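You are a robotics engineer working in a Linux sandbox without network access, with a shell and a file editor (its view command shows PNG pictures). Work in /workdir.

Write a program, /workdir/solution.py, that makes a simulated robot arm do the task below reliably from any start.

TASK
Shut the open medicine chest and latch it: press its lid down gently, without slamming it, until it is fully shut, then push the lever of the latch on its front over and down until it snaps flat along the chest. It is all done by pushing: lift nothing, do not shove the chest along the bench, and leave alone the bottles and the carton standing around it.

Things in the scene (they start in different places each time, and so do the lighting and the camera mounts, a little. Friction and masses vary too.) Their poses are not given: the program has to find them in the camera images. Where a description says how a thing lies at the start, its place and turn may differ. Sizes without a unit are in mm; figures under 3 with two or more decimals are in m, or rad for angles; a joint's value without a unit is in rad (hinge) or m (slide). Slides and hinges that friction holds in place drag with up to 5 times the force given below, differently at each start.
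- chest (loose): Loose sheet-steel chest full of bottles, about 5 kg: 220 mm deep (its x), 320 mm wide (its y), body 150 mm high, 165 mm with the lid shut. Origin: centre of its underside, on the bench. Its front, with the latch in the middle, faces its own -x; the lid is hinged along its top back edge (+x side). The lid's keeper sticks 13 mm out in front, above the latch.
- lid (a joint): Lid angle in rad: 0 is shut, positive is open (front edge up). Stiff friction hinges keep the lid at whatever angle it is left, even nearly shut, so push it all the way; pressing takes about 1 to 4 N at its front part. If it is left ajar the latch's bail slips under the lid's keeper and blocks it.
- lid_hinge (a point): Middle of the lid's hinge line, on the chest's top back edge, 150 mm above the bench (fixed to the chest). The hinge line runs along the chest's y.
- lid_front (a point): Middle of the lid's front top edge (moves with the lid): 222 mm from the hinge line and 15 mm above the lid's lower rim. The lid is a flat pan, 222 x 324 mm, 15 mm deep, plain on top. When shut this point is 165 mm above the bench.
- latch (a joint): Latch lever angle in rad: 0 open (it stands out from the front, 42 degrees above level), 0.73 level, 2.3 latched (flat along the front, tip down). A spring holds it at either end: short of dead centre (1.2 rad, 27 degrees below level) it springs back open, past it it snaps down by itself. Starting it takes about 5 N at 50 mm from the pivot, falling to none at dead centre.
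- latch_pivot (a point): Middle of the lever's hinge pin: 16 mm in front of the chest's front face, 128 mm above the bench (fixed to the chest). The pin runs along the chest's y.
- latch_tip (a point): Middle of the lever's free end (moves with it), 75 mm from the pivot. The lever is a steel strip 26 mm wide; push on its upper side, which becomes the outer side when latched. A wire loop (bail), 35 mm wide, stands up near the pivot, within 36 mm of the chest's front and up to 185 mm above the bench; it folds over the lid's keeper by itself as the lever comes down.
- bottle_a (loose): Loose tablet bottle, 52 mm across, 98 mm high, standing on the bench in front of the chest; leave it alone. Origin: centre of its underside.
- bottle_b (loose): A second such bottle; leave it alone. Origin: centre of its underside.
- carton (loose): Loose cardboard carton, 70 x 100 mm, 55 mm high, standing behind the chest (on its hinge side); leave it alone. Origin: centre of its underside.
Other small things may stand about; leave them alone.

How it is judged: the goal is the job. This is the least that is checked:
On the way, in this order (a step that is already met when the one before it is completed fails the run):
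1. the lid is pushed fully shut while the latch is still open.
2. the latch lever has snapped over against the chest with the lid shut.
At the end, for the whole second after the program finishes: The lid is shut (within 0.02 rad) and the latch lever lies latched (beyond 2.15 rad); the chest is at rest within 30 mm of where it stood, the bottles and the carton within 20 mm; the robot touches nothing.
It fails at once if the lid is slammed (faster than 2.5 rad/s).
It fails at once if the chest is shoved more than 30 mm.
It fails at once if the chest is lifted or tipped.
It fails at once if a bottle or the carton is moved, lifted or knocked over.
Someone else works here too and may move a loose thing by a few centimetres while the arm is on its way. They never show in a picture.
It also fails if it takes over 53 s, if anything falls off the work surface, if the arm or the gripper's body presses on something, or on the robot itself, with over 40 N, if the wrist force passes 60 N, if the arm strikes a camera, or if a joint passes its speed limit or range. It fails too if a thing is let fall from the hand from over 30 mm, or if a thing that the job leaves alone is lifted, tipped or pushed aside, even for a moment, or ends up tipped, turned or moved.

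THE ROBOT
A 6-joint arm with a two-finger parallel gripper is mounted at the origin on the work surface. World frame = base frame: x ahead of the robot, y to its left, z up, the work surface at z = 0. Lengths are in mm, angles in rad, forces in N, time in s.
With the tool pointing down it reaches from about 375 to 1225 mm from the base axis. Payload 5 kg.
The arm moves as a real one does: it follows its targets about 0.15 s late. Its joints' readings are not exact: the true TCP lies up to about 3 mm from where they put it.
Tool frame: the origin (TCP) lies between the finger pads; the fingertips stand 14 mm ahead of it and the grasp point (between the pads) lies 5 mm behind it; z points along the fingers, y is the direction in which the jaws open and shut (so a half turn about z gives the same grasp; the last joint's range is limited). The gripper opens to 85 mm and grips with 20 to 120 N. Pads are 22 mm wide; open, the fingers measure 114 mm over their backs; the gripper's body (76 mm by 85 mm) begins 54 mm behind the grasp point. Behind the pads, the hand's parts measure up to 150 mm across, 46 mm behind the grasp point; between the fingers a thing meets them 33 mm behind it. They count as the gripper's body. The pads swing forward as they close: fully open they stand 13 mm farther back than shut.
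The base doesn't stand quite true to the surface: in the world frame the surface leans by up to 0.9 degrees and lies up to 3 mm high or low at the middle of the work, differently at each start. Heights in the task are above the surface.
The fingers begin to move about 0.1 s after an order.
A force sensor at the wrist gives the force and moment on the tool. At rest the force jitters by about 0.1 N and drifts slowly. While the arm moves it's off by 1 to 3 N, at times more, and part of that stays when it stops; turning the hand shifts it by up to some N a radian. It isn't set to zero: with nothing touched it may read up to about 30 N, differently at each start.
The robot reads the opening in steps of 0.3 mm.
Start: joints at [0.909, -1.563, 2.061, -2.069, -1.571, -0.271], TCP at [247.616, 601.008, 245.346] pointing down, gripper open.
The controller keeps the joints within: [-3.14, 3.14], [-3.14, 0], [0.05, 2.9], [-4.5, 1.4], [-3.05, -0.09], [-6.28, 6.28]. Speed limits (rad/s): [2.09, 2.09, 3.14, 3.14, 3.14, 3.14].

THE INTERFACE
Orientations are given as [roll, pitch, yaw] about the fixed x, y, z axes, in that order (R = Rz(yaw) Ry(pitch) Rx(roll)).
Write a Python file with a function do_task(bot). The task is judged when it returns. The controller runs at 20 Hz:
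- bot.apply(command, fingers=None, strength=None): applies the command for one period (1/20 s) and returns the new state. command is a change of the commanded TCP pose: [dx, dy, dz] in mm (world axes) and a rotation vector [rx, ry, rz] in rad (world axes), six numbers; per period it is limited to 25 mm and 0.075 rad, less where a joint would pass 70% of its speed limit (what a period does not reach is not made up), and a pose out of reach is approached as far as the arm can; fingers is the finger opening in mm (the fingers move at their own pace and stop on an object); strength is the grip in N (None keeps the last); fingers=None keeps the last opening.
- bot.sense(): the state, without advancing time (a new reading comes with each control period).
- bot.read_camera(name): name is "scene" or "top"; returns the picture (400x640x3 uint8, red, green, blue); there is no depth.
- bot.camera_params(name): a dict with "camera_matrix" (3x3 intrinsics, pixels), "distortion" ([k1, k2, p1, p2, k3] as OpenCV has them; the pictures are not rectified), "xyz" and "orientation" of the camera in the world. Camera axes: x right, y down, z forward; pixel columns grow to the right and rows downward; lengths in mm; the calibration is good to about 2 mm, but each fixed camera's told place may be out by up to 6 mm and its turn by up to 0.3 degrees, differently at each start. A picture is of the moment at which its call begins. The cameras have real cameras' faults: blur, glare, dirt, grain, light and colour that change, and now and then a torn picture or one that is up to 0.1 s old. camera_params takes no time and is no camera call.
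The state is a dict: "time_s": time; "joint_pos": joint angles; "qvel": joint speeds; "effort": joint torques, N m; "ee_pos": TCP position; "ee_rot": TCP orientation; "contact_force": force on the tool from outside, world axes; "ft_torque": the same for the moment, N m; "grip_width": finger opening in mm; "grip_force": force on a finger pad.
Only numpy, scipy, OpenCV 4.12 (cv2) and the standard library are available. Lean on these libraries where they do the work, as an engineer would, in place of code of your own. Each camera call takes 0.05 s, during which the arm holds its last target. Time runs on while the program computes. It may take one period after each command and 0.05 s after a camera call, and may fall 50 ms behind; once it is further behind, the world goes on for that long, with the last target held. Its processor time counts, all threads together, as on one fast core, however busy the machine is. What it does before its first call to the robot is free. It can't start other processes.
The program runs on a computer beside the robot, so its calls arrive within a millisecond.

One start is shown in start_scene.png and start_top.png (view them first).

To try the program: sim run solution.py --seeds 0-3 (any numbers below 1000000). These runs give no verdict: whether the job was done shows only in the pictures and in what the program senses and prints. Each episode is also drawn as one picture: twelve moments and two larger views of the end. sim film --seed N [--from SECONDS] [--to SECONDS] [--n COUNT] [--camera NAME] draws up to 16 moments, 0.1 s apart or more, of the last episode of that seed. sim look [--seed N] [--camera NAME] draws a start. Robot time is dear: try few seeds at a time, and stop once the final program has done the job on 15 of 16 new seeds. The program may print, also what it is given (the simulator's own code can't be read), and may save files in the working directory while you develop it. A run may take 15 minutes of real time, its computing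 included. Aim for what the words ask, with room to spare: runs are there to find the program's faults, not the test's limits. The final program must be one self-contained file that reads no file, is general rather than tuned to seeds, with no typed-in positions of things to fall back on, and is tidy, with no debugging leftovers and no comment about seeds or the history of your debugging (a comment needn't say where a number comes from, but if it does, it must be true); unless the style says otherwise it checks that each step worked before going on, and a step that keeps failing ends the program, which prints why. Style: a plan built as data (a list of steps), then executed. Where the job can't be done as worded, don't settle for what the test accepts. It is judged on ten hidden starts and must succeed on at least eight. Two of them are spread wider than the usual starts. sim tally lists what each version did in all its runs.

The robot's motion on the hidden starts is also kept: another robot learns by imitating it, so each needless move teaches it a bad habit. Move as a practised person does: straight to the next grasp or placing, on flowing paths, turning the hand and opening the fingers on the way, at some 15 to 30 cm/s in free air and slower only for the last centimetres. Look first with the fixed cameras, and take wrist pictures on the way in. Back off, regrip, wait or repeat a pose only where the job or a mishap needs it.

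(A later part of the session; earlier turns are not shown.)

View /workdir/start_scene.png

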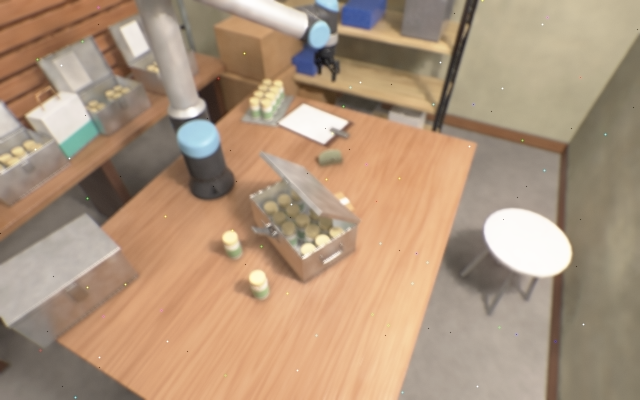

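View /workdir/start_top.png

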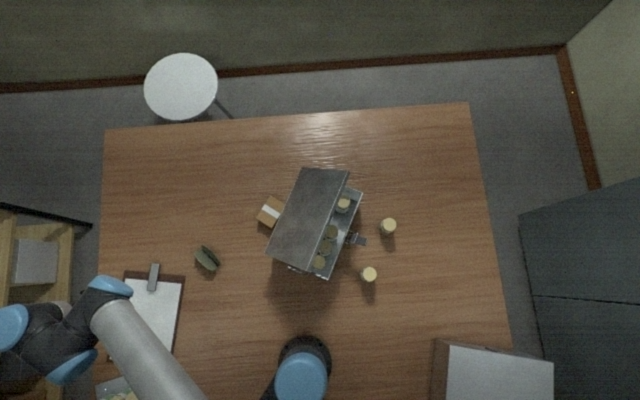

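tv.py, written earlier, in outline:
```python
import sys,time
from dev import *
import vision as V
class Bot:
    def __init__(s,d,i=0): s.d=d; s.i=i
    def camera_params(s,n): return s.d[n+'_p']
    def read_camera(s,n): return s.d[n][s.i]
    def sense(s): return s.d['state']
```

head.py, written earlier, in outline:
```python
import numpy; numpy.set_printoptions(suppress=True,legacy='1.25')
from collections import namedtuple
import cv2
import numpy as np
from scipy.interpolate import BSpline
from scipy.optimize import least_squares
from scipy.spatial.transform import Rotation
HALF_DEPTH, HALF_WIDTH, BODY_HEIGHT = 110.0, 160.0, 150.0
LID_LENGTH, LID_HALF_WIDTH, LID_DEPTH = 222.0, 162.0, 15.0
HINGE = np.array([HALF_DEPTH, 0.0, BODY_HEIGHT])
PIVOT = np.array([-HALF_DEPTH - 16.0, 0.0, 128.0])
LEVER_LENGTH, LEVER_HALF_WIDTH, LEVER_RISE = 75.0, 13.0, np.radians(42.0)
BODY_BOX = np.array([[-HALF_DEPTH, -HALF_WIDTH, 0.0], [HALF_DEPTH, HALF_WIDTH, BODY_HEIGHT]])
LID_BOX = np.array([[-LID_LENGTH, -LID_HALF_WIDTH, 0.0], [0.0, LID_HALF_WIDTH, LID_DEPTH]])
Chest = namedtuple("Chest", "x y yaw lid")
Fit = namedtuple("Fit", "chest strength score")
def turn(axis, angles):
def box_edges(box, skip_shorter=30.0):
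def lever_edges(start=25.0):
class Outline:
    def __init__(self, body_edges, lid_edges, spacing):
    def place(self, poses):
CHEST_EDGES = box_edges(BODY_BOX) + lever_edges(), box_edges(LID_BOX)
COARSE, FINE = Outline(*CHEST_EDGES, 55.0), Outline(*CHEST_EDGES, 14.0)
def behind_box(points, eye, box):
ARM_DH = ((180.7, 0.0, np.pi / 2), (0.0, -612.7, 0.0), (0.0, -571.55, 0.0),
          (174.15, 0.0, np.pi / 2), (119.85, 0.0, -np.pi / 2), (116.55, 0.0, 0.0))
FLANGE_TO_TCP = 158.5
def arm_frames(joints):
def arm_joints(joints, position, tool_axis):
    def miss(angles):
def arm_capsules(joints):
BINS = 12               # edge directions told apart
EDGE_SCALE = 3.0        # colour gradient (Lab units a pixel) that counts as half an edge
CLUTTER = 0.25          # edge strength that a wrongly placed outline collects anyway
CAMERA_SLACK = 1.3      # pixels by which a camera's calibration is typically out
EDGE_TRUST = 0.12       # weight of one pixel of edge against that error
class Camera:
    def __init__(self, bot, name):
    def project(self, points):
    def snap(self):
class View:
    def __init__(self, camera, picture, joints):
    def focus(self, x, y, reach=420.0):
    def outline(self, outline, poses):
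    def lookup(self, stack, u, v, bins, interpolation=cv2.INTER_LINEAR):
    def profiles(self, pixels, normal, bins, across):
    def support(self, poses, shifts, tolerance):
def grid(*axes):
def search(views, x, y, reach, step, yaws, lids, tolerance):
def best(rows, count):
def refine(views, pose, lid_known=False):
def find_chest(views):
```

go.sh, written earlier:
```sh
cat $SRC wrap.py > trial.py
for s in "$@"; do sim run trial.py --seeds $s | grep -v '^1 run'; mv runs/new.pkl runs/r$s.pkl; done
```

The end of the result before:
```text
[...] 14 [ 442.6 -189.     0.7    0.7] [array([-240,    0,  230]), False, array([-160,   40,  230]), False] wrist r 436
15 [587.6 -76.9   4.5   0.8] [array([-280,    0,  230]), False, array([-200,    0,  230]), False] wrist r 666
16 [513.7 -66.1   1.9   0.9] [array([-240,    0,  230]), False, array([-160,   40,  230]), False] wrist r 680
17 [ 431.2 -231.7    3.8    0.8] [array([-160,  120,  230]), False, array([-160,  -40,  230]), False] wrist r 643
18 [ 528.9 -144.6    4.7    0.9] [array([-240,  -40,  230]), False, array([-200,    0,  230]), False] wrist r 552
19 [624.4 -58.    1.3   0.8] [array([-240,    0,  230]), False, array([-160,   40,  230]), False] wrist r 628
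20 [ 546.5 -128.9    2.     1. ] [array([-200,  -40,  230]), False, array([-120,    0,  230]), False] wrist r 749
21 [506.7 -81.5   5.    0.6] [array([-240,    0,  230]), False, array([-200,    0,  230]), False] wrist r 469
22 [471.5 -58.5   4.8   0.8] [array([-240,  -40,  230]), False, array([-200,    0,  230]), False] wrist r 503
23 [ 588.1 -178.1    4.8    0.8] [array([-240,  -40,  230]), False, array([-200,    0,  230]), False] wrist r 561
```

```bash
cd /workdir; cat > solution.py <<'E'
"""Shut the medicine chest and latch it, pushing with the tips of the shut fingers.

The chest is found by fitting its edges to both fixed cameras' pictures. The fingertips then
swing the lid down until they feel it stop, hop over the bail and take the latch lever round
past dead centre. Lengths are in mm, angles in rad, forces in N.
"""
from collections import Counter, namedtuple

import cv2
import numpy as np
from scipy.interpolate import BSpline
from scipy.spatial.transform import Rotation


def turn(axis, angles):
    """Rotation matrices (N, 3, 3) about one axis."""
    return Rotation.from_euler(axis, np.reshape(angles, (-1, 1))).as_matrix()


def grid(*axes):
    """Every combination of the axes' values, one a row."""
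    return np.stack(np.meshgrid(*axes, indexing="ij"), -1).reshape(-1, len(axes))


def unit(vector):
    return vector / np.linalg.norm(vector)


# ---------------------------------------------------------------- the chest
# Chest frame: origin under its centre, front towards -x. Lid frame: origin on the hinge.
HALF_DEPTH, HALF_WIDTH, BODY_HEIGHT = 110.0, 160.0, 150.0
LID_LENGTH, LID_HALF_WIDTH, LID_DEPTH = 222.0, 162.0, 15.0
SHUT_HEIGHT = BODY_HEIGHT + LID_DEPTH
HINGE = np.array([HALF_DEPTH, 0.0, BODY_HEIGHT])
PIVOT = np.array([-HALF_DEPTH - 16.0, 0.0, 128.0])
LEVER_LENGTH, LEVER_HALF_WIDTH, LEVER_RISE = 75.0, 13.0, np.radians(42.0)
OPEN_LEVER = np.array([-np.cos(LEVER_RISE), 0.0, np.sin(LEVER_RISE)])
BODY_BOX = np.array([[-HALF_DEPTH, -HALF_WIDTH, 0.0], [HALF_DEPTH, HALF_WIDTH, BODY_HEIGHT]])
LID_BOX = np.array([[-LID_LENGTH, -LID_HALF_WIDTH, 0.0], [0.0, LID_HALF_WIDTH, LID_DEPTH]])

Chest = namedtuple("Chest", "x y yaw lid")


def to_world(chest, point):
    return turn("z", chest[2])[0] @ point + [chest[0], chest[1], 0.0]


def to_chest(chest, point):
    return (point - np.array([chest[0], chest[1], 0.0])) @ turn("z", chest[2])[0]


def long_edges(box):
    corners = grid(*box.T)
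    return [(a, b) for n, a in enumerate(corners) for b in corners[n + 1:]
            if np.count_nonzero(a != b) == 1 and np.linalg.norm(a - b) > LID_DEPTH]


def lever_edges(start):
    """The two sides of the open lever, from so far along it, and its end."""
    side = np.array([0.0, LEVER_HALF_WIDTH, 0.0])
    root, tip = PIVOT + start * OPEN_LEVER, PIVOT + LEVER_LENGTH * OPEN_LEVER
    return [(root + side, tip + side), (root - side, tip - side), (tip - side, tip + side)]


class Outline:
    """Short pieces of edge, some fixed to the chest's body and some to its lid."""

    def __init__(self, body_edges, lid_edges, spacing):
        middles, steps, on_lid = [], [], []
        for edges, flag in ((body_edges, False), (lid_edges, True)):
            for a, b in edges:
                n = max(1, round(np.linalg.norm(b - a) / spacing))
                middles += [a + (b - a) * (i + 0.5) / n for i in range(n)]
                steps += [(b - a) / n] * n
                on_lid += [flag] * n
        self.middles, self.steps = np.array(middles), np.array(steps)
        self.on_lid = np.array(on_lid)[:, None]

    def place(self, poses):
        """Middles and extents (N, P, 3) in the chest frame, for N poses."""
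        swing = turn("y", poses[:, 3]).transpose(0, 2, 1)
        return (np.where(self.on_lid, self.middles @ swing + HINGE, self.middles),
                np.where(self.on_lid, self.steps @ swing, self.steps))


CHEST_EDGES = long_edges(BODY_BOX) + lever_edges(25.0), long_edges(LID_BOX)
COARSE, FINE = Outline(*CHEST_EDGES, 55.0), Outline(*CHEST_EDGES, 14.0)
LEVER_END = [Outline([edge], [], 4.0) for edge in lever_edges(45.0)]


def behind_box(points, eye, box):
    """Whether the box lies between each point and the eye."""
    ray = eye - points
    ray[ray == 0.0] = 1e-9
    a, b = (box[0] + 0.5 - points) / ray, (box[1] - 0.5 - points) / ray
    enter, leave = np.minimum(a, b).max(-1), np.maximum(a, b).min(-1)
    return leave > np.maximum(enter, 0.0)


# ------------------------------------------------------------------ the arm
# Link lengths of a UR10e, which fit the arm's readings.
SHOULDER = np.array([0.0, 0.0, 180.7])
UPPER_ARM, FOREARM, WRIST_OFFSET, WRIST_LINK, WRIST_TO_TCP = 612.7, 571.55, 174.15, 119.85, 275.0
NEAREST_REACH = 400.0


def arm_spheres(tcp, tool):
    """Centres and radii of spheres that cover the arm, elbow up, its tool along the given axis."""
    wrist3 = tcp - WRIST_TO_TCP * tool
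    pan = np.arctan2(wrist3[1], wrist3[0]) - np.arcsin(min(1.0, WRIST_OFFSET / np.hypot(*wrist3[:2])))
    side = np.array([-np.sin(pan), np.cos(pan), 0.0])
    wrist2 = wrist3 - WRIST_LINK * unit(np.cross(tool, side))
    wrist1 = wrist2 - WRIST_OFFSET * side
    span, towards = np.linalg.norm(wrist1 - SHOULDER), unit(wrist1 - SHOULDER)
    along = (UPPER_ARM ** 2 - FOREARM ** 2 + span ** 2) / (2 * span)
    elbow = SHOULDER + along * towards + np.sqrt(max(0.0, UPPER_ARM ** 2 - along ** 2)) * np.cross(towards, side)
    starts, ends, radii = zip(
        (np.zeros(3), SHOULDER, 100.0), (SHOULDER, SHOULDER + 190 * side, 95.0),
        (SHOULDER + 176 * side, elbow + 176 * side, 70.0), (elbow + 190 * side, elbow + 20 * side, 75.0),
        (elbow + 39 * side, wrist1 + 39 * side, 55.0), (wrist1 + 20 * side, wrist2, 58.0),
        (wrist2, wrist3, 58.0), (wrist3 - 25 * tool, tcp - 60 * tool, 56.0), (tcp - 60 * tool, tcp - 15 * tool, 40.0))
    return np.linspace(starts, ends, 16).reshape(-1, 3), np.tile(radii, 16)


# ------------------------------------------------------------------- vision
BINS = 12               # edge directions told apart
EDGE_SCALE = 3.0        # colour gradient (weighted Lab units a pixel) that gives edge strength 0.5
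CLUTTER = 0.25          # edge strength that a wrongly placed outline collects anyway
CHEST_SEEN = 0.40       # least mean edge strength along the outline of a chest that is really there
LEVER_SEEN = 0.42       # the same for the open lever's end
CAMERA_SLACK = 1.3      # pixels by which a camera's calibration is typically out
EDGE_TRUST = 0.12       # weight of one pixel of edge against that error

Fit = namedtuple("Fit", "chest slips strength score")


class Camera:
    def __init__(self, bot, name):
        params = bot.camera_params(name)
        self.bot, self.name = bot, name
        self.matrix = np.asarray(params["camera_matrix"], float)
        self.eye = np.asarray(params["xyz"], float)
        self.to_pixels = Rotation.from_euler("xyz", params["orientation"]).as_matrix() @ self.matrix.T
        self.maps = cv2.initUndistortRectifyMap(self.matrix, np.asarray(params["distortion"], float),
                                                None, self.matrix, (640, 400), cv2.CV_32FC1)

    def project(self, points):
        """Pixels in the undistorted picture, and the pixels a millimetre there."""
        h = (points - self.eye) @ self.to_pixels
        return h[..., :2] / h[..., 2:], self.matrix[0, 0] / h[..., 2]

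    def snap(self):
        state = self.bot.sense()
        return View(self, self.bot.read_camera(self.name), state)

    def sight_gap(self, point, tcp, tool):
        """By how much the line of sight to a point misses the arm in the given pose."""
        centres, radii = arm_spheres(tcp, tool)
        return (np.linalg.norm(np.cross(centres - point, unit(self.eye - point)), axis=1) - radii).min()


class View:
    """One picture, undistorted, with the arm masked out."""

    def __init__(self, camera, picture, state):
        self.camera = camera
        median = cv2.medianBlur(picture, 3)
        picture = np.where(cv2.absdiff(picture, median) > 45, median, picture)  # hot pixels
        self.picture = cv2.remap(picture, *camera.maps, cv2.INTER_LINEAR, borderMode=cv2.BORDER_REPLICATE)
        self.free = np.ones(picture.shape[:2], np.uint8)
        tool = Rotation.from_euler("xyz", state["ee_rot"]).apply([0, 0, 1])
        centres, radii = arm_spheres(np.array(state["ee_pos"]), tool)
        pixels, scales = camera.project(centres)
        for (u, v), radius in zip(pixels, radii * scales):
            cv2.circle(self.free, (round(u), round(v)), round(abs(radius)), 0, -1)

    def focus(self, x, y, reach):
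        """Work out the edge strength, by direction, in a window round a place on the bench."""
        centre, scale = self.camera.project(np.array([x, y, BODY_HEIGHT]))
        half = round(reach * scale)
        self.corner, self.size = np.round(centre) - half, 2 * half + 1
        shift = np.hstack([np.eye(2), -self.corner[:, None]])
        window = cv2.warpAffine(self.picture, shift, (self.size,) * 2, borderMode=cv2.BORDER_REPLICATE)
        self.clear = cv2.warpAffine(self.free, shift, (self.size,) * 2).astype(np.float32)
        lab = cv2.cvtColor(window.astype(np.float32) / 255, cv2.COLOR_RGB2Lab)
        lab = cv2.GaussianBlur(lab, (0, 0), 0.7) * np.float32([45.0 / (lab[..., 0].mean() + 1.0), 2.0, 2.0])
        gx = cv2.Scharr(lab, cv2.CV_32F, 1, 0, scale=1 / 32)
        gy = cv2.Scharr(lab, cv2.CV_32F, 0, 1, scale=1 / 32)
        total = np.ones((1, 3), np.float32)
        cos2, sin2 = cv2.transform(gx * gx - gy * gy, total), cv2.transform(2 * gx * gy, total)
        angles = np.linspace(0, 2 * np.pi, BINS, endpoint=False, dtype=np.float32)[:, None, None]
        across = np.sqrt(np.maximum(2 * (np.cos(angles) * cos2 + np.sin(angles) * sin2) - np.hypot(cos2, sin2), 0))
        self.edges, self.evidence = across / (across + EDGE_SCALE), {}

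    def draw(self, outline, poses):
        """Each piece's place in the world and in the window, its normal, direction bin and visible length."""
        local, steps = outline.place(poses)
        spin, swing = turn("z", poses[:, 2]), turn("y", poses[:, 3])
        origin = np.column_stack([poses[:, :2], np.zeros(len(poses))])[:, None]
        eye = (self.camera.eye - origin) @ spin
        hidden = (behind_box(local, eye, BODY_BOX)
                  | behind_box((local - HINGE) @ swing, (eye - HINGE) @ swing, LID_BOX))
        world = local @ spin.transpose(0, 2, 1) + origin
        pixels = self.camera.project(world)[0]
        along = self.camera.project(world + steps @ spin.transpose(0, 2, 1))[0] - pixels
        length = np.linalg.norm(along, axis=-1) + 1e-9
        normal = along[..., ::-1] * [-1, 1] / length[..., None]
        bins = np.round(np.arctan2(normal[..., 1], normal[..., 0]) * BINS / np.pi).astype(int) % BINS
        return world, pixels - self.corner, normal, bins, length * ~hidden

    def lookup(self, stack, u, v, bins, interpolation=cv2.INTER_LINEAR):
        """Values of a stack of direction maps at pixels u, v (P, M), one direction bin a row."""
        v = np.clip(v, 0, self.size - 1).astype(np.float32) + (bins * self.size)[:, None].astype(np.float32)
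        return cv2.remap(stack.reshape(-1, self.size), u.astype(np.float32), v, interpolation)

    def profiles(self, pixels, normal, bins, across):
        """Edge strength at the given distances across each piece, and whether the arm leaves it in sight."""
        u, v = pixels.T[:, :, None] + normal.T[:, :, None] * across
        return self.lookup(self.edges, u, v, bins), self.lookup(self.clear, u, v, 0 * bins)[:, len(across) // 2]

    def support(self, poses, shifts, tolerance):
        """Edge evidence (N, M) for N poses, each moved along the bench by M shifts."""
        if tolerance not in self.evidence:
            disc = cv2.getStructuringElement(cv2.MORPH_ELLIPSE, (2 * tolerance + 1,) * 2)
            self.evidence[tolerance] = np.array(
                [(cv2.blur(cv2.dilate(edges, disc), (3, 3)) - CLUTTER) * self.clear for edges in self.edges])
        world, _, _, bins, length = self.draw(COARSE, poses)
        to_window = self.camera.to_pixels - np.outer(self.camera.to_pixels[:, 2], [*self.corner, 0.0])
        rays = ((world - self.camera.eye) @ to_window).astype(np.float32)
        offsets = (shifts @ to_window[:2]).astype(np.float32).T.copy()
        scores = []
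        for ray, direction, weight in zip(rays, bins, length.astype(np.float32)):
            seen = weight > 0
            u, v, depth = ray[seen].T[:, :, None] + offsets[:, None]
            scores.append(weight[seen] @ self.lookup(self.evidence[tolerance], u / depth, v / depth,
                                                     direction[seen], cv2.INTER_NEAREST))
        return np.array(scores)


def search(views, x, y, reach, step, yaws, lids, tolerance):
    """For each yaw and lid angle, the best place on a grid round (x, y): rows of x, y, yaw, lid, score."""
    poses = grid([x], [y], yaws, lids)
    shifts = grid(*[np.arange(-reach, reach + 0.1, step)] * 2)
    scores = sum(view.support(poses, shifts, tolerance) for view in views)
    poses[:, :2] += shifts[scores.argmax(1)]
    return np.column_stack([poses, scores.max(1)])


def best(rows, count):
    return rows[np.argsort(-rows[:, 4])[:count]]


def refine(views, pose, lid_known):
    """Pull the outline onto the nearest edges, letting each picture slip by its calibration error."""
    deltas = np.array([1.0, 1.0, 0.005, 0.005])
    probes = np.vstack([np.zeros(4), np.diag(deltas)])
    across = np.linspace(-4.0, 4.0, 33)
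    unknowns = np.r_[pose, np.zeros(2 * len(views))]
    slack = np.r_[np.zeros(4), np.full(2 * len(views), CAMERA_SLACK ** -2)]
    damping = np.r_[1e-3, 1e-3, 10.0, 1e12 if lid_known else 10.0, np.zeros(2 * len(views))]
    for width in (3.0, 2.5, 2.0, 1.5, 1.2, 1.2):
        normal_matrix, gradient = np.diag(slack + damping), -slack * unknowns
        strength = extent = 0.0
        for n, view in enumerate(views):
            slip = slice(4 + 2 * n, 6 + 2 * n)
            _, pixels, normal, bins, length = view.draw(FINE, unknowns[:4] + probes)
            profile, clear = view.profiles(pixels[0] + unknowns[slip], normal[0], bins[0], across)
            normal, length = normal[0], length[0] * clear
            peaks = profile * (profile >= cv2.dilate(profile, np.ones((1, 3), np.uint8)))
            peaks = peaks * np.exp(-0.5 * (across / width) ** 2)
            miss = across[peaks.argmax(1)]
            weight = EDGE_TRUST * length * peaks.max(1) ** 2 / (1 + (2 * miss / width) ** 2)
            jacobian = np.zeros((len(normal), len(unknowns)))
            jacobian[:, :4] = ((pixels[1:] - pixels[0]) * normal).sum(-1).T / deltas
            jacobian[:, slip] = normal
            normal_matrix += jacobian.T @ (weight[:, None] * jacobian)
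            gradient += jacobian.T @ (weight * miss)
            strength += length @ profile[:, len(across) // 2]
            extent += length.sum()
        unknowns += np.linalg.solve(normal_matrix, gradient)
    return Fit(Chest(*unknowns[:4]), unknowns[4:].reshape(-1, 2),
               strength / max(extent, 1.0), strength - CLUTTER * extent)


def find_chest(views):
    """Search the whole of the bench ahead of the arm, at any yaw and opening of the lid."""
    for view in views:
        view.focus(620.0, 0.0, reach=800.0)
    yaws, lids = np.radians(np.arange(0, 360, 8)), np.linspace(0.45, 1.25, 5)
    rough = np.vstack([search(views, x, y, 153, 18, yaws, lids, 2) for x, y in grid([460, 780], [-320, 0, 320])])
    spread = np.linspace(-0.12, 0.12, 5)
    closer = np.vstack([best(search(views, x, y, 20, 5, yaw + 0.7 * spread, lid + spread, 1), 1)
                        for x, y, yaw, lid, _ in best(rough, 12)])
    return max((refine(views, row[:4], False) for row in best(closer, 4)), key=lambda fit: fit.score)


def track_chest(views, chest, lid_known):
    """Find the chest again within a few centimetres; it has moved only if that fits clearly better."""
    for view in views:
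        view.focus(chest.x, chest.y, reach=340.0)
    lids = [chest.lid] if lid_known else np.arange(0.0, 1.4, 0.06)
    rows = search(views, chest.x, chest.y, 70, 5, chest.yaw + np.linspace(-0.3, 0.3, 13), lids, 1)
    stayed, moved = (refine(views, pose, lid_known) for pose in (chest, best(rows, 1)[0, :4]))
    return moved if moved.score > stayed.score + 10.0 else stayed


def open_lever_strength(view, chest, slip):
    """Mean edge strength round the place of the open lever's end; None if the arm hides it."""
    strengths = []
    for outline in LEVER_END:
        _, pixels, normal, bins, _ = view.draw(outline, np.array([chest]))
        profile, clear = view.profiles(pixels[0] + slip, normal[0], bins[0], np.linspace(-1.5, 1.5, 7))
        if clear.mean() < 0.7:
            return None
        strengths.append(profile.mean(0).max())
    return np.mean(strengths)


# ------------------------------------------------------------------- motion
PERIOD = 0.05
TIP_AHEAD = 14.0        # fingertips ahead of the TCP
PAD_HALF_WIDTH = 11.0
FREE_SPEED = 280.0      # mm/s
ACCELERATION = 700.0    # mm/s^2
TURN_RADIUS = 250.0     # length of path that one radian of turning counts as
FORCE_LIMIT = 32.0      # any move stops beyond this


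class StepFailed(Exception):
    pass


class Blocked(StepFailed):
    pass


def spline(rows):
    """A smooth path that starts and ends at the given rows and rounds off those between."""
    degree = min(2, len(rows) - 1)
    knots = np.r_[np.zeros(degree), np.linspace(0, 1, len(rows) - degree + 1), np.ones(degree)]
    return BSpline(knots, np.array(rows, float), degree)(np.linspace(0, 1, 200))


def timing(path, stop):
    """Distance along a path at each row, and the speed there that leaves room to brake."""
    steps = np.diff(path[:, :5], axis=0) * [1, 1, 1, TURN_RADIUS, TURN_RADIUS]
    lengths = np.linalg.norm(steps, axis=1) + 1e-9
    along = np.r_[0.0, np.cumsum(lengths)]
    bend = np.linalg.norm(np.diff(steps / lengths[:, None], axis=0), axis=1) / (lengths[1:] + lengths[:-1]) * 2
    speeds = np.minimum(path[:, 5], np.sqrt(ACCELERATION / (np.r_[0.0, bend, 0.0] + 1e-9)))
    if stop:
        speeds[-1] = 30.0
    reserve = np.minimum.accumulate((speeds ** 2 + 2 * ACCELERATION * along)[::-1])[::-1]
    return along, np.sqrt(reserve - 2 * ACCELERATION * along)


class Hand:
    """Moves the shut fingers along paths that are given in the chest's frame.

    A path's rows are x, y, z of the fingertips, tilt (the wrist leaning out from the chest's
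    front), twist (the jaws' turn away from the hinge line) and speed. Made with the arm at rest."""

    def __init__(self, bot, chest):
        self.bot, self.state, self.speed = bot, bot.sense(), 0.0
        self.position = np.array(self.state["ee_pos"], float)
        self.rotation = Rotation.from_euler("xyz", self.state["ee_rot"])
        self.frame = self.goal_frame = np.array(chest[:3])
        self.half_turns = round((self.state["ee_rot"][2] - chest.yaw) / np.pi)
        lean = (Rotation.from_euler("z", -chest.yaw) * self.rotation * self.flip().inv()).as_euler("ZYX")
        self.row = np.r_[self.tip(), -lean[1], lean[0], 0.0]
        self.tare()

    def flip(self):
        """The tool pointing down, whichever way round needs the least turning."""
        return Rotation.from_euler("XZ", [np.pi, np.pi * self.half_turns])

    def tare(self):
        self.zero = np.array(self.state["contact_force"])

    def force(self):
        """Force on the hand since the last tare, along the chest's axes."""
        return (self.state["contact_force"] - self.zero) @ turn("z", self.frame[2])[0]

    def tip(self):
        """Where the fingertips are now, in the chest's frame."""
        ahead = Rotation.from_euler("xyz", self.state["ee_rot"]).apply([0, 0, TIP_AHEAD])
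        return to_chest(self.frame, self.state["ee_pos"] + ahead)

    def here(self, speed):
        return np.r_[self.row[:5], speed]

    def tcp_pose(self, row):
        rotation = Rotation.from_euler("ZY", [self.frame[2] + row[4], -row[3]]) * self.flip()
        return to_world(self.frame, row[:3]) - rotation.apply([0, 0, TIP_AHEAD]), rotation

    def command(self, row):
        """One control period; a new estimate of the chest's place is blended in on the way."""
        gap = self.goal_frame - self.frame
        self.frame = self.frame + gap * min(0.4, 8.0 / (np.linalg.norm(gap * [1, 1, TURN_RADIUS]) + 1e-9))
        position, rotation = self.tcp_pose(row)
        change = np.r_[position - self.position, (rotation * self.rotation.inv()).as_rotvec()]
        self.state = self.bot.apply(change, fingers=0.0, strength=40.0)
        self.position, self.rotation, self.row = position, rotation, row

    def follow(self, path, stop=True):
        """Run along a path, yielding the distance left after each period.

        With stop=False the hand carries its speed into the next path."""
        if np.linalg.norm(path[0, :5] - self.row[:5]) > 0.01:
            path = np.vstack([self.here(path[0, 5]), path])
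        along, speeds = timing(path, stop)
        done = 0.0
        while done < along[-1]:
            allowed = np.interp(done + 0.5 * self.speed * PERIOD, along, speeds)
            self.speed = min(self.speed + ACCELERATION * PERIOD, allowed)
            done += self.speed * PERIOD
            if done > along[-1] and not stop:
                return
            self.command(np.array([np.interp(done, along, column) for column in path.T]))
            if np.linalg.norm(self.force()) > FORCE_LIMIT:
                self.ease_off()
                raise Blocked("the hand met too much resistance")
            yield along[-1] - done
        self.speed = 0.0

    def move(self, path, stop=True):
        for _ in self.follow(path, stop):
            pass

    def ease_off(self):
        """Stop just short of what the hand presses on, not where its target has run ahead to."""
        self.speed = 0.0
        self.command(np.r_[self.tip() + unit(self.force()), self.row[3:]])

    def settle(self, within):
        """Let the arm catch up with its target."""
        for _ in range(12):
            if np.linalg.norm(self.state["ee_pos"] - self.position) < within:
                break
            self.command(self.row)


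# ------------------------------------------------------------------ the job
HEIGHT_SLACK = 14.0     # by how much the bench's and the arm's errors may shift the shut lid
STOP_FORCE = 5.0        # rise over the hinges' drag that means the lid has come to rest
ATTEMPTS = 3

# The fingertips' inner edge at the lever: distance out from the pivot, height, tilt, speed.
# It sets off outwards with the lever's tip, or the pad's friction would jam the lever; it ends
# well past dead centre, leaning out so that the gripper's body stays clear of the chest.
OVER_THE_BAIL = ((10, 221, 0.0, 180), (28, 197, 0.0, 90))
ROUND_THE_PIVOT = ((28, 197, 0.0, 90), (36, 184, 0.0, 60), (52, 166, 0.02, 80), (57, 140, 0.13, 130),
                   (52, 120, 0.24, 130), (39, 104, 0.32, 110), (27, 97, 0.35, 90))


class Job:
    def __init__(self, bot):
        self.bot = bot
        self.cameras = [Camera(bot, name) for name in ("top", "scene")]
        self.chest = self.fit = self.views = self.hand = None
        self.height_error = 0.0     # felt height of the shut lid less its nominal height
        self.lever_inset = 0.0      # correction towards the chest, learnt from a failed push

    def look_again(self, lid_known=True):
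        """Update the chest's place, in case someone has moved it."""
        self.views = [camera.snap() for camera in self.cameras]
        self.fit = track_chest(self.views, self.chest, lid_known)
        if self.fit.strength > CHEST_SEEN:
            self.chest = self.fit.chest
            self.hand.goal_frame = np.array(self.chest[:3])

    def lid_arc(self):
        """The fingertips' path from just off the lid to a little beyond its shut height.

        They slide towards the hinge as they go: friction then bears down on the chest rather
        than shoving it along. The stop is hard, so they creep wherever they may meet it."""
        first = self.chest.lid + 0.13
        angles = np.linspace(first, -0.08, 250)
        radii, zeros = np.interp(angles, [0.15, 1.2], [180.0, 202.0]), np.zeros(len(angles))
        on_lid = np.column_stack([-radii, zeros, zeros + LID_DEPTH])
        tips = HINGE + np.einsum("nij,nj->ni", turn("y", angles), on_lid) + [PAD_HALF_WIDTH, 0, 0]
        speeds = np.minimum(np.interp(tips[:, 2] - SHUT_HEIGHT, [7.0, 10.0, 16.0, 35.0], [9.0, 18.0, 55.0, 140.0]),
                            np.interp(first - angles, [0.17, 0.3], [80.0, 140.0]))
        return np.column_stack([tips, zeros, zeros, speeds])

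    def path_to_lid(self):
        """The lowest smooth path that keeps clear of the lid and the arm's base and runs into the arc."""
        start, arc = self.hand.here(FREE_SPEED), self.lid_arc()
        lined_up = np.r_[arc[0, :3] - 55.0 * unit(arc[1, :3] - arc[0, :3]), 0.0, 0.0, FREE_SPEED]
        between = np.array([start + share * (lined_up - start) for share in (0.3, 0.8)])
        for row in between:
            place = to_world(self.chest, row[:3])
            row[:3] = to_chest(self.chest, place * max(1.0, NEAREST_REACH / np.hypot(*place[:2])))
        for rise in range(0, 200, 10):
            between[:, 2] = lined_up[2] + rise
            path = spline([start, *between, lined_up, arc[0]])
            on_lid = (path[:, :3] - HINGE) @ turn("y", self.chest.lid)[0]
            clearance = np.linalg.norm(on_lid - np.clip(on_lid, *LID_BOX), axis=1)
            from_ends = np.linalg.norm(path[:, None, :3] - path[[0, -1], :3], axis=-1).min(1)
            if np.all(clearance > np.minimum(18.0 + 0.35 * from_ends, 70.0)):
                break
        return path

    def at_lever(self, out, height, tilt, speed):
        """The path row that puts the fingertips' inner edge so far out from the pivot."""
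        return np.array([PIVOT[0] - out + self.lever_inset - PAD_HALF_WIDTH * np.cos(tilt), 0.0,
                         height + self.height_error - PAD_HALF_WIDTH * np.sin(tilt), tilt, 0.0, speed])

    def parking_row(self):
        """The nearest place above the bottles from which the arm lets the top camera see the lever."""
        lever = to_world(self.chest, PIVOT + 0.85 * LEVER_LENGTH * OPEN_LEVER)
        start = self.hand.here(FREE_SPEED)
        places = grid(np.arange(-160.0, -361.0, -40.0), np.arange(-240.0, 241.0, 40.0), [230.0])
        best_row, best_gap = np.r_[places[len(places) // 2], start[3:]], -np.inf
        for place in places[np.argsort(np.linalg.norm(places - start[:3], axis=1))]:
            row = np.r_[place, start[3:]]
            tcp, rotation = self.hand.tcp_pose(row)
            if np.hypot(*tcp[:2]) < NEAREST_REACH:
                continue
            gap = self.cameras[0].sight_gap(lever, tcp, rotation.apply([0, 0, 1]))
            if gap > best_gap:
                best_row, best_gap = row, gap
            if gap > 35.0:
                break
        return best_row

    # Actions.

    def locate(self):
        self.fit = find_chest([camera.snap() for camera in self.cameras])
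        self.chest = self.fit.chest

    def reach_lid(self):
        self.hand = Hand(self.bot, self.chest)
        looked = False
        for left in self.hand.follow(self.path_to_lid(), stop=False):
            if left < 45.0 and not looked:
                self.look_again()
                looked = True

    def shut_lid(self):
        hand, drag = self.hand, []
        hand.tare()
        for _ in hand.follow(self.lid_arc()):
            self.height_error = hand.tip()[2] - SHUT_HEIGHT
            drag.append(hand.force()[2])
            if self.height_error < HEIGHT_SLACK and drag[-1] > np.median(drag[-10:]) + STOP_FORCE:
                hand.ease_off()
                break
        else:
            raise StepFailed("the hand never felt the lid come to rest")
        self.chest = self.chest._replace(lid=0.0)
        self.look_again()

    def reach_lever(self):
        start = self.hand.here(180.0)
        lifted = start + [-5.0, 0.0, 48.0, 0.0, 0.0, 0.0]
        self.hand.move(spline([start, lifted, *(self.at_lever(*row) for row in OVER_THE_BAIL)]), stop=False)

    def push_lever(self):
        self.hand.tare()
        try:
            self.hand.move(spline([self.at_lever(*row) for row in ROUND_THE_PIVOT]))
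        except Blocked:
            self.lever_inset -= 7.0
            raise

    def withdraw(self):
        start = self.hand.here(FREE_SPEED)
        self.hand.move(spline([start, start + [-25.0, 0.0, 70.0, 0.0, 0.0, 0.0], self.parking_row()]))
        self.hand.settle(within=5.0)
        self.look_again()

    def back_off(self):
        """After a mishap: get clear and see how the chest and its lid stand now."""
        if self.hand is None:
            return
        self.hand.tare()
        start = self.hand.here(150.0)
        away = [-15.0, 0.0, 1.0] if start[0] < PIVOT[0] else [60.0 * np.sin(self.chest.lid), 0.0, 1.0]
        clear = start + [away[0], 0.0, max(240.0 - start[2], 0.0), 0.0, 0.0, 0.0]
        self.hand.move(spline([start, clear]))
        self.hand.settle(within=0.5)
        self.look_again(lid_known=False)

    # Checks: each returns what is wrong, or None.

    def chest_seen(self):
        if self.fit.strength < CHEST_SEEN:
            return "the cameras do not show the chest where it should be"

    def on_course(self):
        if np.linalg.norm(self.hand.state["ee_pos"] - self.hand.position) > 35.0:
            return "the arm did not get there"

    def lid_shut(self):
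        if self.fit.strength < CHEST_SEEN:
            return "the cameras do not show a shut chest"

    def latched(self):
        lever = open_lever_strength(self.views[0], self.chest, self.fit.slips[0])
        if lever is None:
            return "the arm hides the lever from the camera"
        if lever > LEVER_SEEN:
            self.lever_inset += 7.0
            return "the lever still stands out"
        return self.lid_shut()


Step = namedtuple("Step", "name action check resume_at")

PLAN = [
    Step("find the chest", Job.locate, Job.chest_seen, "find the chest"),
    Step("reach the lid", Job.reach_lid, Job.on_course, "reach the lid"),
    Step("press the lid shut", Job.shut_lid, Job.lid_shut, "reach the lid"),
    Step("reach the lever", Job.reach_lever, Job.on_course, "reach the lid"),
    Step("push the lever over", Job.push_lever, Job.on_course, "reach the lid"),
    Step("withdraw and check the latch", Job.withdraw, Job.latched, "reach the lid"),
]


def do_task(bot):
    job, failures, index = Job(bot), Counter(), 0
    names = [step.name for step in PLAN]
    while index < len(PLAN):
        step = PLAN[index]
        try:
            step.action(job)
            fault = step.check(job)
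        except StepFailed as error:
            fault = str(error)
        if fault is None:
            index += 1
            continue
        print(f"'{step.name}' failed: {fault}")
        failures[step.name] += 1
        job.back_off()
        if failures[step.name] >= ATTEMPTS:
            print(f"Giving up: '{step.name}' failed {ATTEMPTS} times")
            return
        index = names.index(step.resume_at)
    print("The chest is shut and latched")
E
cat > dbg.py <<'E'

np.set_printoptions(suppress=True,legacy='1.25',precision=2)
_la=Job.look_again
def _la2(s,*a,**k):
    old=s.chest; _la(s,*a,**k); c=s.fit.chest
    print('  look t=%.2f d=(%.1f %.1f %.3f) lid %.2f str %.2f score %d'%(s.bot.sense()['time_s'],c.x-old.x,c.y-old.y,c.yaw-old.yaw,c.lid,s.fit.strength,s.fit.score),'h %.1f'%s.height_error,'lever',open_lever_strength(s.views[0],s.chest,s.fit.slips[0]))
Job.look_again=_la2
_fc=find_chest
def find_chest(v):
    f=_fc(v); print('  found',np.array(f.chest),'%.2f'%f.strength,f.slips.ravel(),'lever',open_lever_strength(v[0],f.chest,f.slips[0])); return f
E
cat > t2.py <<'E'
import time,pickle
from tv import Bot,load
import head
from solution import *
np.set_printoptions(suppress=True,precision=2,linewidth=200,legacy='1.25')
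cv2.setNumThreads(1)
for c,st in pickle.load(open('runs/r7.pkl','rb'))['log'][::60]:
    C,r=arm_spheres(st['ee_pos'],Rotation.from_euler('xyz',st['ee_rot']).apply([0,0,1])); H=head.arm_capsules(st['joint_pos'])
    print([round(np.linalg.norm(C[-9+i]-H[i][1]),1) for i in range(7)])
for s in range(24):
    b=Bot(load(s)); vs=[Camera(b,n).snap() for n in('top','scene')]; f=find_chest(vs); c=f.chest
    t=time.process_time(); vs=[Camera(b,n).snap() for n in('top','scene')]; g=track_chest(vs,c._replace(x=c.x+35,y=c.y-30,yaw=c.yaw+.15),True); t=time.process_time()-t
    neg=[open_lever_strength(vs[0],c._replace(x=c.x-k*np.sin(c.yaw),y=c.y+k*np.cos(c.yaw)),g.slips[0]) for k in(-45,45)]
    print(s,np.array(c),round(f.strength,2),np.array(g.chest)-c,round(t,3),np.array([open_lever_strength(vs[0],g.chest,g.slips[0])]+neg))
E
OMP_NUM_THREADS=1 python3 t2.py
```

```text
[0.0, 0.0, 0.3, 0.3, 0.4, 0.4, 0.4]
[0.0, 0.1, 0.4, 0.5, 0.5, 0.5, 0.5]
[0.0, 0.0, 0.3, 0.3, 0.3, 0.3, 0.3]
[0.0, 0.0, 0.4, 0.4, 0.5, 0.5, 0.5]
0 [ 512.15 -181.89    1.43    0.97] 0.47 [ 0.23 -0.49  0.01  0.  ] 0.044 [0.56 0.22 0.18]
1 [489.31 166.86   1.49   0.65] 0.46 [-0.03 -0.14  0.   -0.  ] 0.041 [0.44 0.12 0.07]
2 [ 611.81 -139.16    5.29    1.06] 0.57 [-0.31 -0.24 -0.   -0.  ] 0.042 [0.53 0.15 0.16]
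3 [576.84 -76.13   5.64   0.7 ] 0.57 [ 0.01 -0.09 -0.   -0.  ] 0.043 [0.53 0.11 0.21]
4 [584.28   0.19   0.63   1.06] 0.57 [ 0.13  0.19  0.   -0.  ] 0.042 [0.44 0.1  0.22]
5 [547.97 -52.65   1.01   0.77] 0.51 [ 0.59 -0.52 -0.   -0.  ] 0.042 [0.53 0.17 0.15]
6 [485.18 -82.85   0.93   0.61] 0.54 [-0.04 -0.24  0.   -0.  ] 0.043 [0.58 0.23 0.2 ]
7 [608.34 -36.2    1.9    1.05] 0.56 [-0.19 -0.    0.    0.  ] 0.041 [0.57 0.16 0.19]
8 [501.02 126.05   2.51   0.73] 0.54 [ 0.35 -0.33 -0.01 -0.  ] 0.04 [0.49 0.09 0.24]
9 [633.01 -70.67   4.98   0.73] 0.59 [ 0.19 -1.04 -0.   -0.  ] 0.042 [0.56 0.26 0.23]
10 [493.21 -32.21   4.4    0.62] 0.58 [ 0.26  1.99 -0.   -0.  ] 0.047 [0.52 0.17 0.13]
11 [ 541.07 -172.09    3.67    0.88] 0.58 [ 0.06  0.26  0.   -0.  ] 0.043 [0.54 0.18 0.09]
12 [584.82 161.57   1.51   0.82] 0.49 [-0.17 -0.15  0.    0.  ] 0.043 [0.56 0.29 0.25]
13 [ 657.8  -139.47    4.62    0.82] 0.57 [ 0.08  0.2   0.   -0.  ] 0.046 [0.5  0.19 0.28]
14 [ 442.64 -189.02    0.71    0.68] 0.53 [-0.14 -0.1   0.   -0.  ] 0.045 [0.53 0.19 0.07]
15 [587.54 -76.97   4.51   0.77] 0.56 [-0.02 -0.01  0.    0.  ] 0.045 [0.59 0.19 0.22]
16 [513.67 -66.19   1.92   0.9 ] 0.55 [ 0.    0.11 -0.   -0.  ] 0.045 [0.58 0.12 0.28]
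17 [ 431.21 -231.65    3.81    0.84] 0.52 [-0.32  0.35 -0.    0.  ] 0.043 [0.57 0.24 0.25]
18 [ 528.86 -144.61    4.67    0.94] 0.55 [ 0.31  0.19  0.   -0.  ] 0.042 [0.55 0.33 0.21]
19 [624.36 -57.98   1.27   0.77] 0.57 [ 0.26 -0.29  0.   -0.  ] 0.044 [0.58 0.29 0.21]
20 [ 546.48 -128.95    1.97    0.99] 0.56 [-0.07 -0.05  0.   -0.  ] 0.041 [0.51 0.1  0.29]
21 [506.74 -81.51   4.98   0.6 ] 0.54 [-0.03 -0.08 -0.    0.  ] 0.042 [0.6  0.15 0.23]
22 [471.58 -58.4    4.76   0.77] 0.6 [-0.04 -0.06  0.   -0.  ] 0.044 [0.58 0.16 0.21]
23 [ 588.13 -178.08    4.84    0.85] 0.59 [-0.07  0.1   0.   -0.  ] 0.042 [0.38 0.07 0.16]
```

```bash
cd /workdir; sed -i 's/^LEVER_SEEN = 0.42/LEVER_SEEN = 0.36/' solution.py; SRC="solution.py dbg.py" bash go.sh 0 1 2 3 4 17
```

```text
seed 0: ran (12.11 s, 0.61 s of it while the program computed)
  peaks (forces smoothed over 0.04 s; joint_speed as a share of its limit): {'wrist_N': 23.51, 'joint_speed': 0.3}
  printed:
      found [ 513.63 -180.62    1.43    0.96] 0.49 [ 0.7  -0.42  0.06 -1.17] lever 0.53492075
      look t=3.81 d=(2.1 0.1 -0.007) lid 0.96 str 0.51 score 332 h 0.0 lever 0.5529458
      look t=7.06 d=(-0.7 -1.0 -0.005) lid -0.00 str 0.56 score 308 h 2.6 lever 0.49601388
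      look t=10.81 d=(0.8 -0.5 0.001) lid -0.00 str 0.55 score 363 h 2.6 lever 0.09784191
    The chest is shut and latched
seed 0 drawn, picture: /workdir/pics/film_27_0.png
seed 1: ran (10.89 s, 0.69 s of it while the program computed)
  peaks (forces smoothed over 0.04 s; joint_speed as a share of its limit): {'wrist_N': 22.94, 'joint_speed': 0.26}
  printed:
      found [489.55 167.49   1.5    0.59] 0.46 [-0.67  0.2  -0.14  1.16] lever 0.46296751
      look t=2.94 d=(-0.4 -0.5 0.004) lid 0.59 str 0.46 score 212 h 0.0 lever 0.43754062
      look t=5.74 d=(-1.1 2.8 -0.012) lid 0.00 str 0.56 score 297 h 1.6 lever 0.48855588
      look t=9.59 d=(-0.1 0.9 0.005) lid 0.00 str 0.56 score 348 h 1.6 lever 0.08412563
    The chest is shut and latched
seed 1 drawn, picture: /workdir/pics/film_28_1.png
seed 2: ran (13.23 s, 0.58 s of it while the program computed)
  peaks (forces smoothed over 0.04 s; joint_speed as a share of its limit): {'wrist_N': 22.59, 'joint_speed': 0.26}
  printed:
      found [ 612.49 -138.41    5.29    1.06] 0.58 [-0.18 -0.97 -0.72 -0.02] lever 0.58877563
      look t=4.48 d=(-1.2 0.4 -0.003) lid 1.06 str 0.57 score 267 h 0.0 lever 0.55977154
      look t=8.13 d=(2.6 0.6 0.017) lid 0.00 str 0.55 score 276 h 0.8 lever None
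      look t=11.93 d=(0.2 0.5 -0.002) lid 0.00 str 0.57 score 439 h 0.8 lever 0.07359574
    The chest is shut and latched
seed 2 drawn, picture: /workdir/pics/film_29_2.png
seed 3: ran (12.51 s, 0.61 s of it while the program computed)
  peaks (forces smoothed over 0.04 s; joint_speed as a share of its limit): {'wrist_N': 24.98, 'joint_speed': 0.3}
  printed:
      found [576.86 -76.08   5.64   0.7 ] 0.57 [ 0.05 -0.19 -0.05 -0.36] lever 0.5458172
      look t=4.06 d=(-0.2 0.9 0.001) lid 0.70 str 0.57 score 248 h 0.0 lever 0.48356852
      look t=7.41 d=(1.7 -0.6 -0.005) lid 0.00 str 0.60 score 365 h -1.1 lever None
      look t=11.21 d=(0.1 -0.2 -0.000) lid 0.00 str 0.60 score 512 h -1.1 lever 0.036576044
    The chest is shut and latched
seed 3 drawn, picture: /workdir/pics/film_30_3.png
seed 4: ran (11.83 s, 0.58 s of it while the program computed)
  peaks (forces smoothed over 0.04 s; joint_speed as a share of its limit): {'wrist_N': 24.59, 'joint_speed': 0.27}
  printed:
      found [584.63   0.28   0.63   1.06] 0.57 [ 0.55  0.27  0.29 -0.69] lever 0.43742263
      look t=3.58 d=(-0.1 0.2 0.004) lid 1.06 str 0.55 score 326 h 0.0 lever 0.44402924
      look t=6.78 d=(1.0 -0.8 -0.013) lid -0.00 str 0.65 score 380 h 4.0 lever None
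      look t=10.53 d=(0.4 0.9 0.005) lid -0.00 str 0.61 score 427 h 4.0 lever 0.05450062
    The chest is shut and latched
seed 4 drawn, picture: /workdir/pics/film_31_4.png
seed 17: ran (12.82 s, 0.57 s of it while the program computed)
  peaks (forces smoothed over 0.04 s; joint_speed as a share of its limit): {'wrist_N': 26.83, 'joint_speed': 0.4}
  printed:
      found [ 430.46 -230.13    3.81    0.81] 0.52 [-0.27  0.91  0.73  0.54] lever 0.5541392
      look t=4.27 d=(0.7 0.8 0.003) lid 0.81 str 0.49 score 242 h 0.0 lever 0.52358747
      look t=7.52 d=(-3.1 1.0 -0.011) lid 0.00 str 0.54 score 213 h 0.8 lever 0.5410033
      look t=11.52 d=(-0.2 -0.0 0.000) lid 0.00 str 0.59 score 310 h 0.8 lever 0.09548128
    The chest is shut and latched
seed 17 drawn, picture: /workdir/pics/film_32_17.png
```

```bash
cd /workdir; cat > rv.py <<'E'
import pickle,sys,numpy as np,cv2
import solution as S
from scipy.spatial.transform import Rotation as Ro
rows=[];plots=[]
for s in sys.argv[1:]:
    d=pickle.load(open(f'runs/r{s}.pkl','rb'))
    class B:
        def camera_params(_,n): return d['params'][n]
    cams={n:S.Camera(B(),n) for n in('top','scene')}
    V=[S.View(cams[n],im,st) for n,st,im in d['pics']]
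    c=S.find_chest(V[:2]).chest; T=[]
    for v in (V[0],V[-2],V[-1]):
        u=v.camera.project(S.to_world(c,[-50,0,120]))[0]-85; z=1.5
        T.append(cv2.warpAffine(v.picture[...,::-1],np.array([[z,0,-u[0]*z],[0,z,-u[1]*z]]),(255,255),flags=cv2.INTER_CUBIC))
    L=d['log']; t=np.array([x[1]['time_s'] for x in L]); F=np.array([x[1]['contact_force'] for x in L]); F=(F-F[0])@S.turn('z',c.yaw)[0]
    P=np.array([S.to_chest(c,x[1]['ee_pos']+Ro.from_euler('xyz',x[1]['ee_rot']).apply([0,0,14])) for x in L])
    im=np.full((255,765,3),255,np.uint8); k=500/t[-1]
    for y in range(-20,31,10): cv2.line(im,(0,150-y*5),(500,150-y*5),(220,220,220),1)
    pl=lambda x,y,col:cv2.polylines(im,[np.c_[x,y].round().astype(np.int32)],False,col,1,cv2.LINE_AA)
    for i,col in enumerate([(0,0,255),(0,160,0),(255,0,0)]): pl(t*k,150-F[:,i]*5,col)
    pl(t[1:]*k,250-np.linalg.norm(np.diff(P,axis=0),axis=1)/np.diff(t)/4,(0,0,0))
    m=P[:,0]>-330; pl(670+P[:,0]*.55,254-P[:,2]*.55,(0,0,0)); a=c.lid
    pl(670+.55*np.array([-110,-110,110,110,110-222*np.cos(a)]),254-.55*np.array([150,0,0,150,150+222*np.sin(a)]),(0,120,255))
    cv2.putText(im,s,(2,14),0,.5,(0,0,0))
    rows.append(np.hstack(T+[im]))
cv2.imwrite('pics/rv.png',np.vstack(rows))
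E
python3 rv.py 0 1 2 3 4 17
```

View /workdir/pics/rv.png

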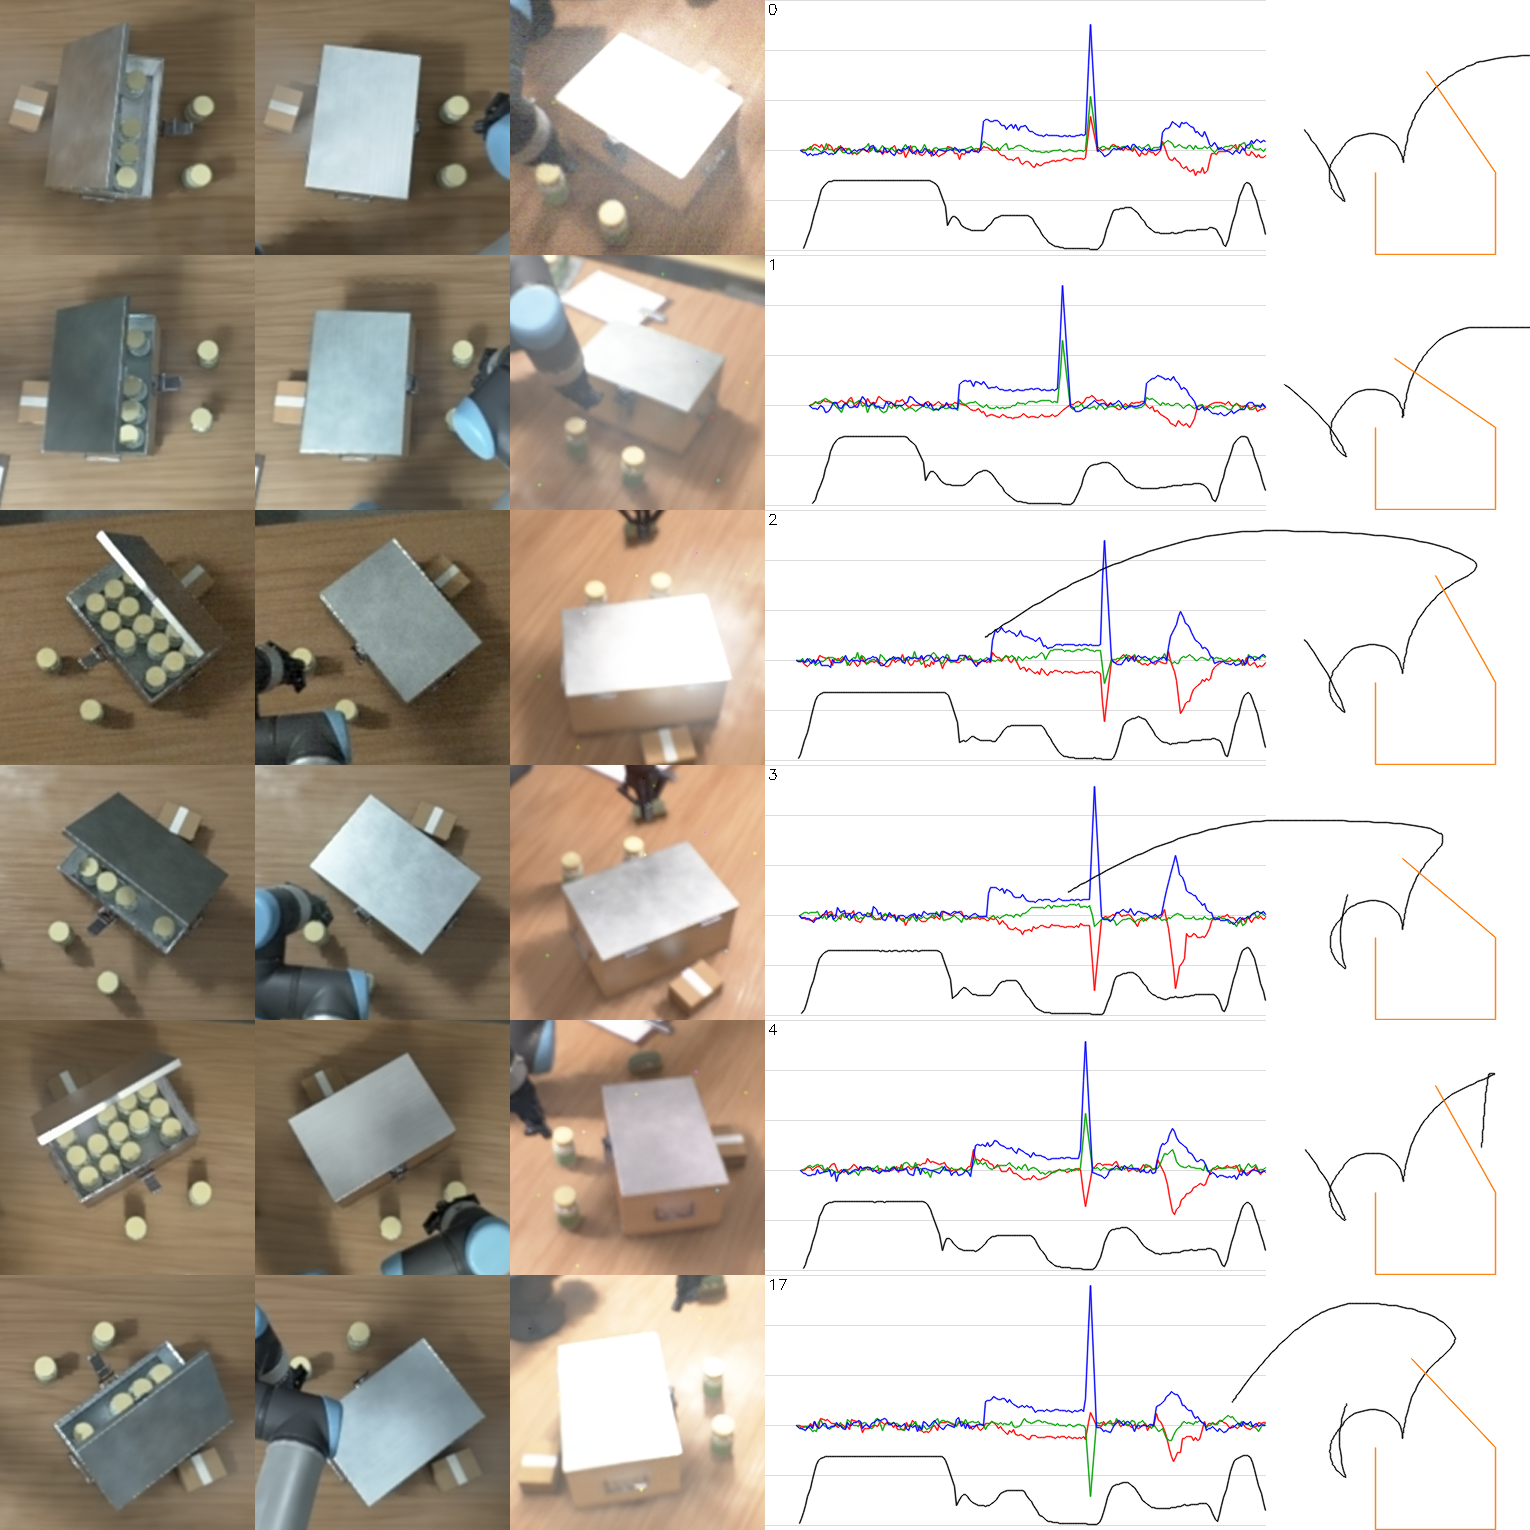

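```bash
cd /workdir; cat > lv.py <<'E'
import pickle,sys,numpy as np
import solution as S
from scipy.spatial.transform import Rotation as Ro
np.set_printoptions(precision=1,suppress=True)
for s in sys.argv[1:]:
    d=pickle.load(open(f'runs/r{s}.pkl','rb'))
    class B:
        def camera_params(_,n): return d['params'][n]
    V=[S.View(S.Camera(B(),n),im,st) for n,st,im in d['pics']]
    c=S.find_chest(V[:2]).chest; c=S.track_chest(V[4:6],c._replace(lid=0),True).chest
    f0=None;print(s)
    for _,st in d['log']:
        R=Ro.from_euler('xyz',st['ee_rot']); p=S.to_chest(c,st['ee_pos']+R.apply([0,0,14])); t=np.arccos(-R.apply([0,0,1])[2])
        o,z=-126-p[0]-11*np.cos(t),p[2]+11*np.sin(t)
        if st['time_s']>d['pics'][5][1]['time_s']+.5 and o>20 and z<192:
            if f0 is None:f0=st['contact_force']
            print('  %.1f %.1f t%.2f'%(o,z,t),(st['contact_force']-f0)@S.turn('z',c.yaw)[0])
            if z<103:break
E
python3 lv.py 3 0
```

```text
3
  31.0 190.7 t0.00 [0. 0. 0.]
  33.4 187.6 t0.00 [-0.4  0.2  0.3]
  35.5 184.6 t0.00 [ 0.1  0.1 -0.1]
  37.7 181.8 t0.00 [-0.2  0.   0.2]
  39.8 179.1 t0.01 [ 0.2 -0.4  0.4]
  41.8 176.6 t0.01 [ 1.6 -0.2  3.4]
  43.7 174.1 t0.01 [-0.4 -0.5  5.1]
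  45.7 171.4 t0.02 [-2.2  0.   6.7]
  47.7 168.5 t0.02 [-5.2 -0.1  8.3]
  49.5 165.5 t0.03 [-10.1   0.4  10.5]
  51.1 162.3 t0.04 [-14.3   0.7  12.3]
  52.5 159.0 t0.05 [-12.3   0.8  10.5]
  53.5 155.6 t0.06 [-9.9  0.6  8.4]
  54.3 152.2 t0.07 [-9.1  0.4  7.7]
  54.9 148.5 t0.09 [-8.2 -0.2  6.7]
  55.2 144.8 t0.11 [-3.3 -0.   5.2]
  55.2 141.2 t0.12 [-3.8 -0.1  4.8]
  55.1 137.3 t0.14 [-3.8 -0.2  4.5]
  54.7 133.5 t0.16 [-3.3  0.2  4.2]
  54.1 129.7 t0.18 [-3.5 -0.4  4.3]
  53.1 125.8 t0.20 [-4.1 -0.2  3.3]
  51.8 122.2 t0.22 [-4.  -0.1  2.7]
  50.1 118.5 t0.24 [-3.8 -0.3  2.2]
  48.1 115.0 t0.26 [-4.1  0.2  2.5]
  45.8 111.6 t0.27 [-3.4 -0.   1.3]
  43.1 108.5 t0.29 [-2.3 -0.3  0.7]
  40.2 105.5 t0.30 [-0.8 -0.   0.7]
  37.0 102.9 t0.32 [-0.1 -0.4 -0.4]
0
  32.9 191.6 t0.00 [0. 0. 0.]
  35.1 188.6 t0.00 [-0.6 -0.   0.1]
  37.2 185.8 t0.00 [0.1 0.  0.2]
  39.3 183.0 t0.01 [0.4 0.1 0.2]
  41.5 180.4 t0.01 [2.2 0.6 3.6]
  43.7 177.9 t0.01 [0.7 1.  4.3]
  45.8 175.3 t0.02 [-0.6  1.5  4.3]
  47.7 172.5 t0.02 [-1.3  1.3  4.6]
  49.4 169.6 t0.03 [-1.5  0.8  5.8]
  50.9 166.5 t0.04 [-0.8  0.   5.5]
  52.3 163.4 t0.05 [-1.6  0.2  5.1]
  53.4 160.2 t0.06 [-2.   0.5  4.7]
  54.2 156.8 t0.07 [-2.7  0.1  5.6]
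  54.9 153.2 t0.09 [-3.1  0.   5.3]
  55.4 149.5 t0.10 [-2.8 -0.2  5.7]
  55.6 145.7 t0.12 [-3.5  0.4  5.2]
  55.6 141.9 t0.14 [-3.6  0.3  4.8]
  55.3 138.0 t0.16 [-3.4 -0.5  4.7]
  54.6 134.2 t0.18 [-4.5  0.3  3.5]
  53.6 130.5 t0.20 [-3.8 -0.3  3.8]
  52.3 126.8 t0.22 [-4.  -0.2  3.1]
  50.6 123.1 t0.24 [-2.9 -0.2  2.9]
  48.6 119.6 t0.25 [-4.   0.2  3.7]
  46.2 116.2 t0.27 [-3.5 -0.2  2.5]
  43.4 112.9 t0.29 [-1.8  0.2  1.2]
  40.3 109.8 t0.30 [-0.2 -0.5  0.8]
  37.1 107.0 t0.32 [-0.2 -1.   1.6]
  33.9 104.5 t0.33 [-0.4 -0.6  0.9]
  31.1 102.5 t0.34 [0.2 0.  0.2]
```

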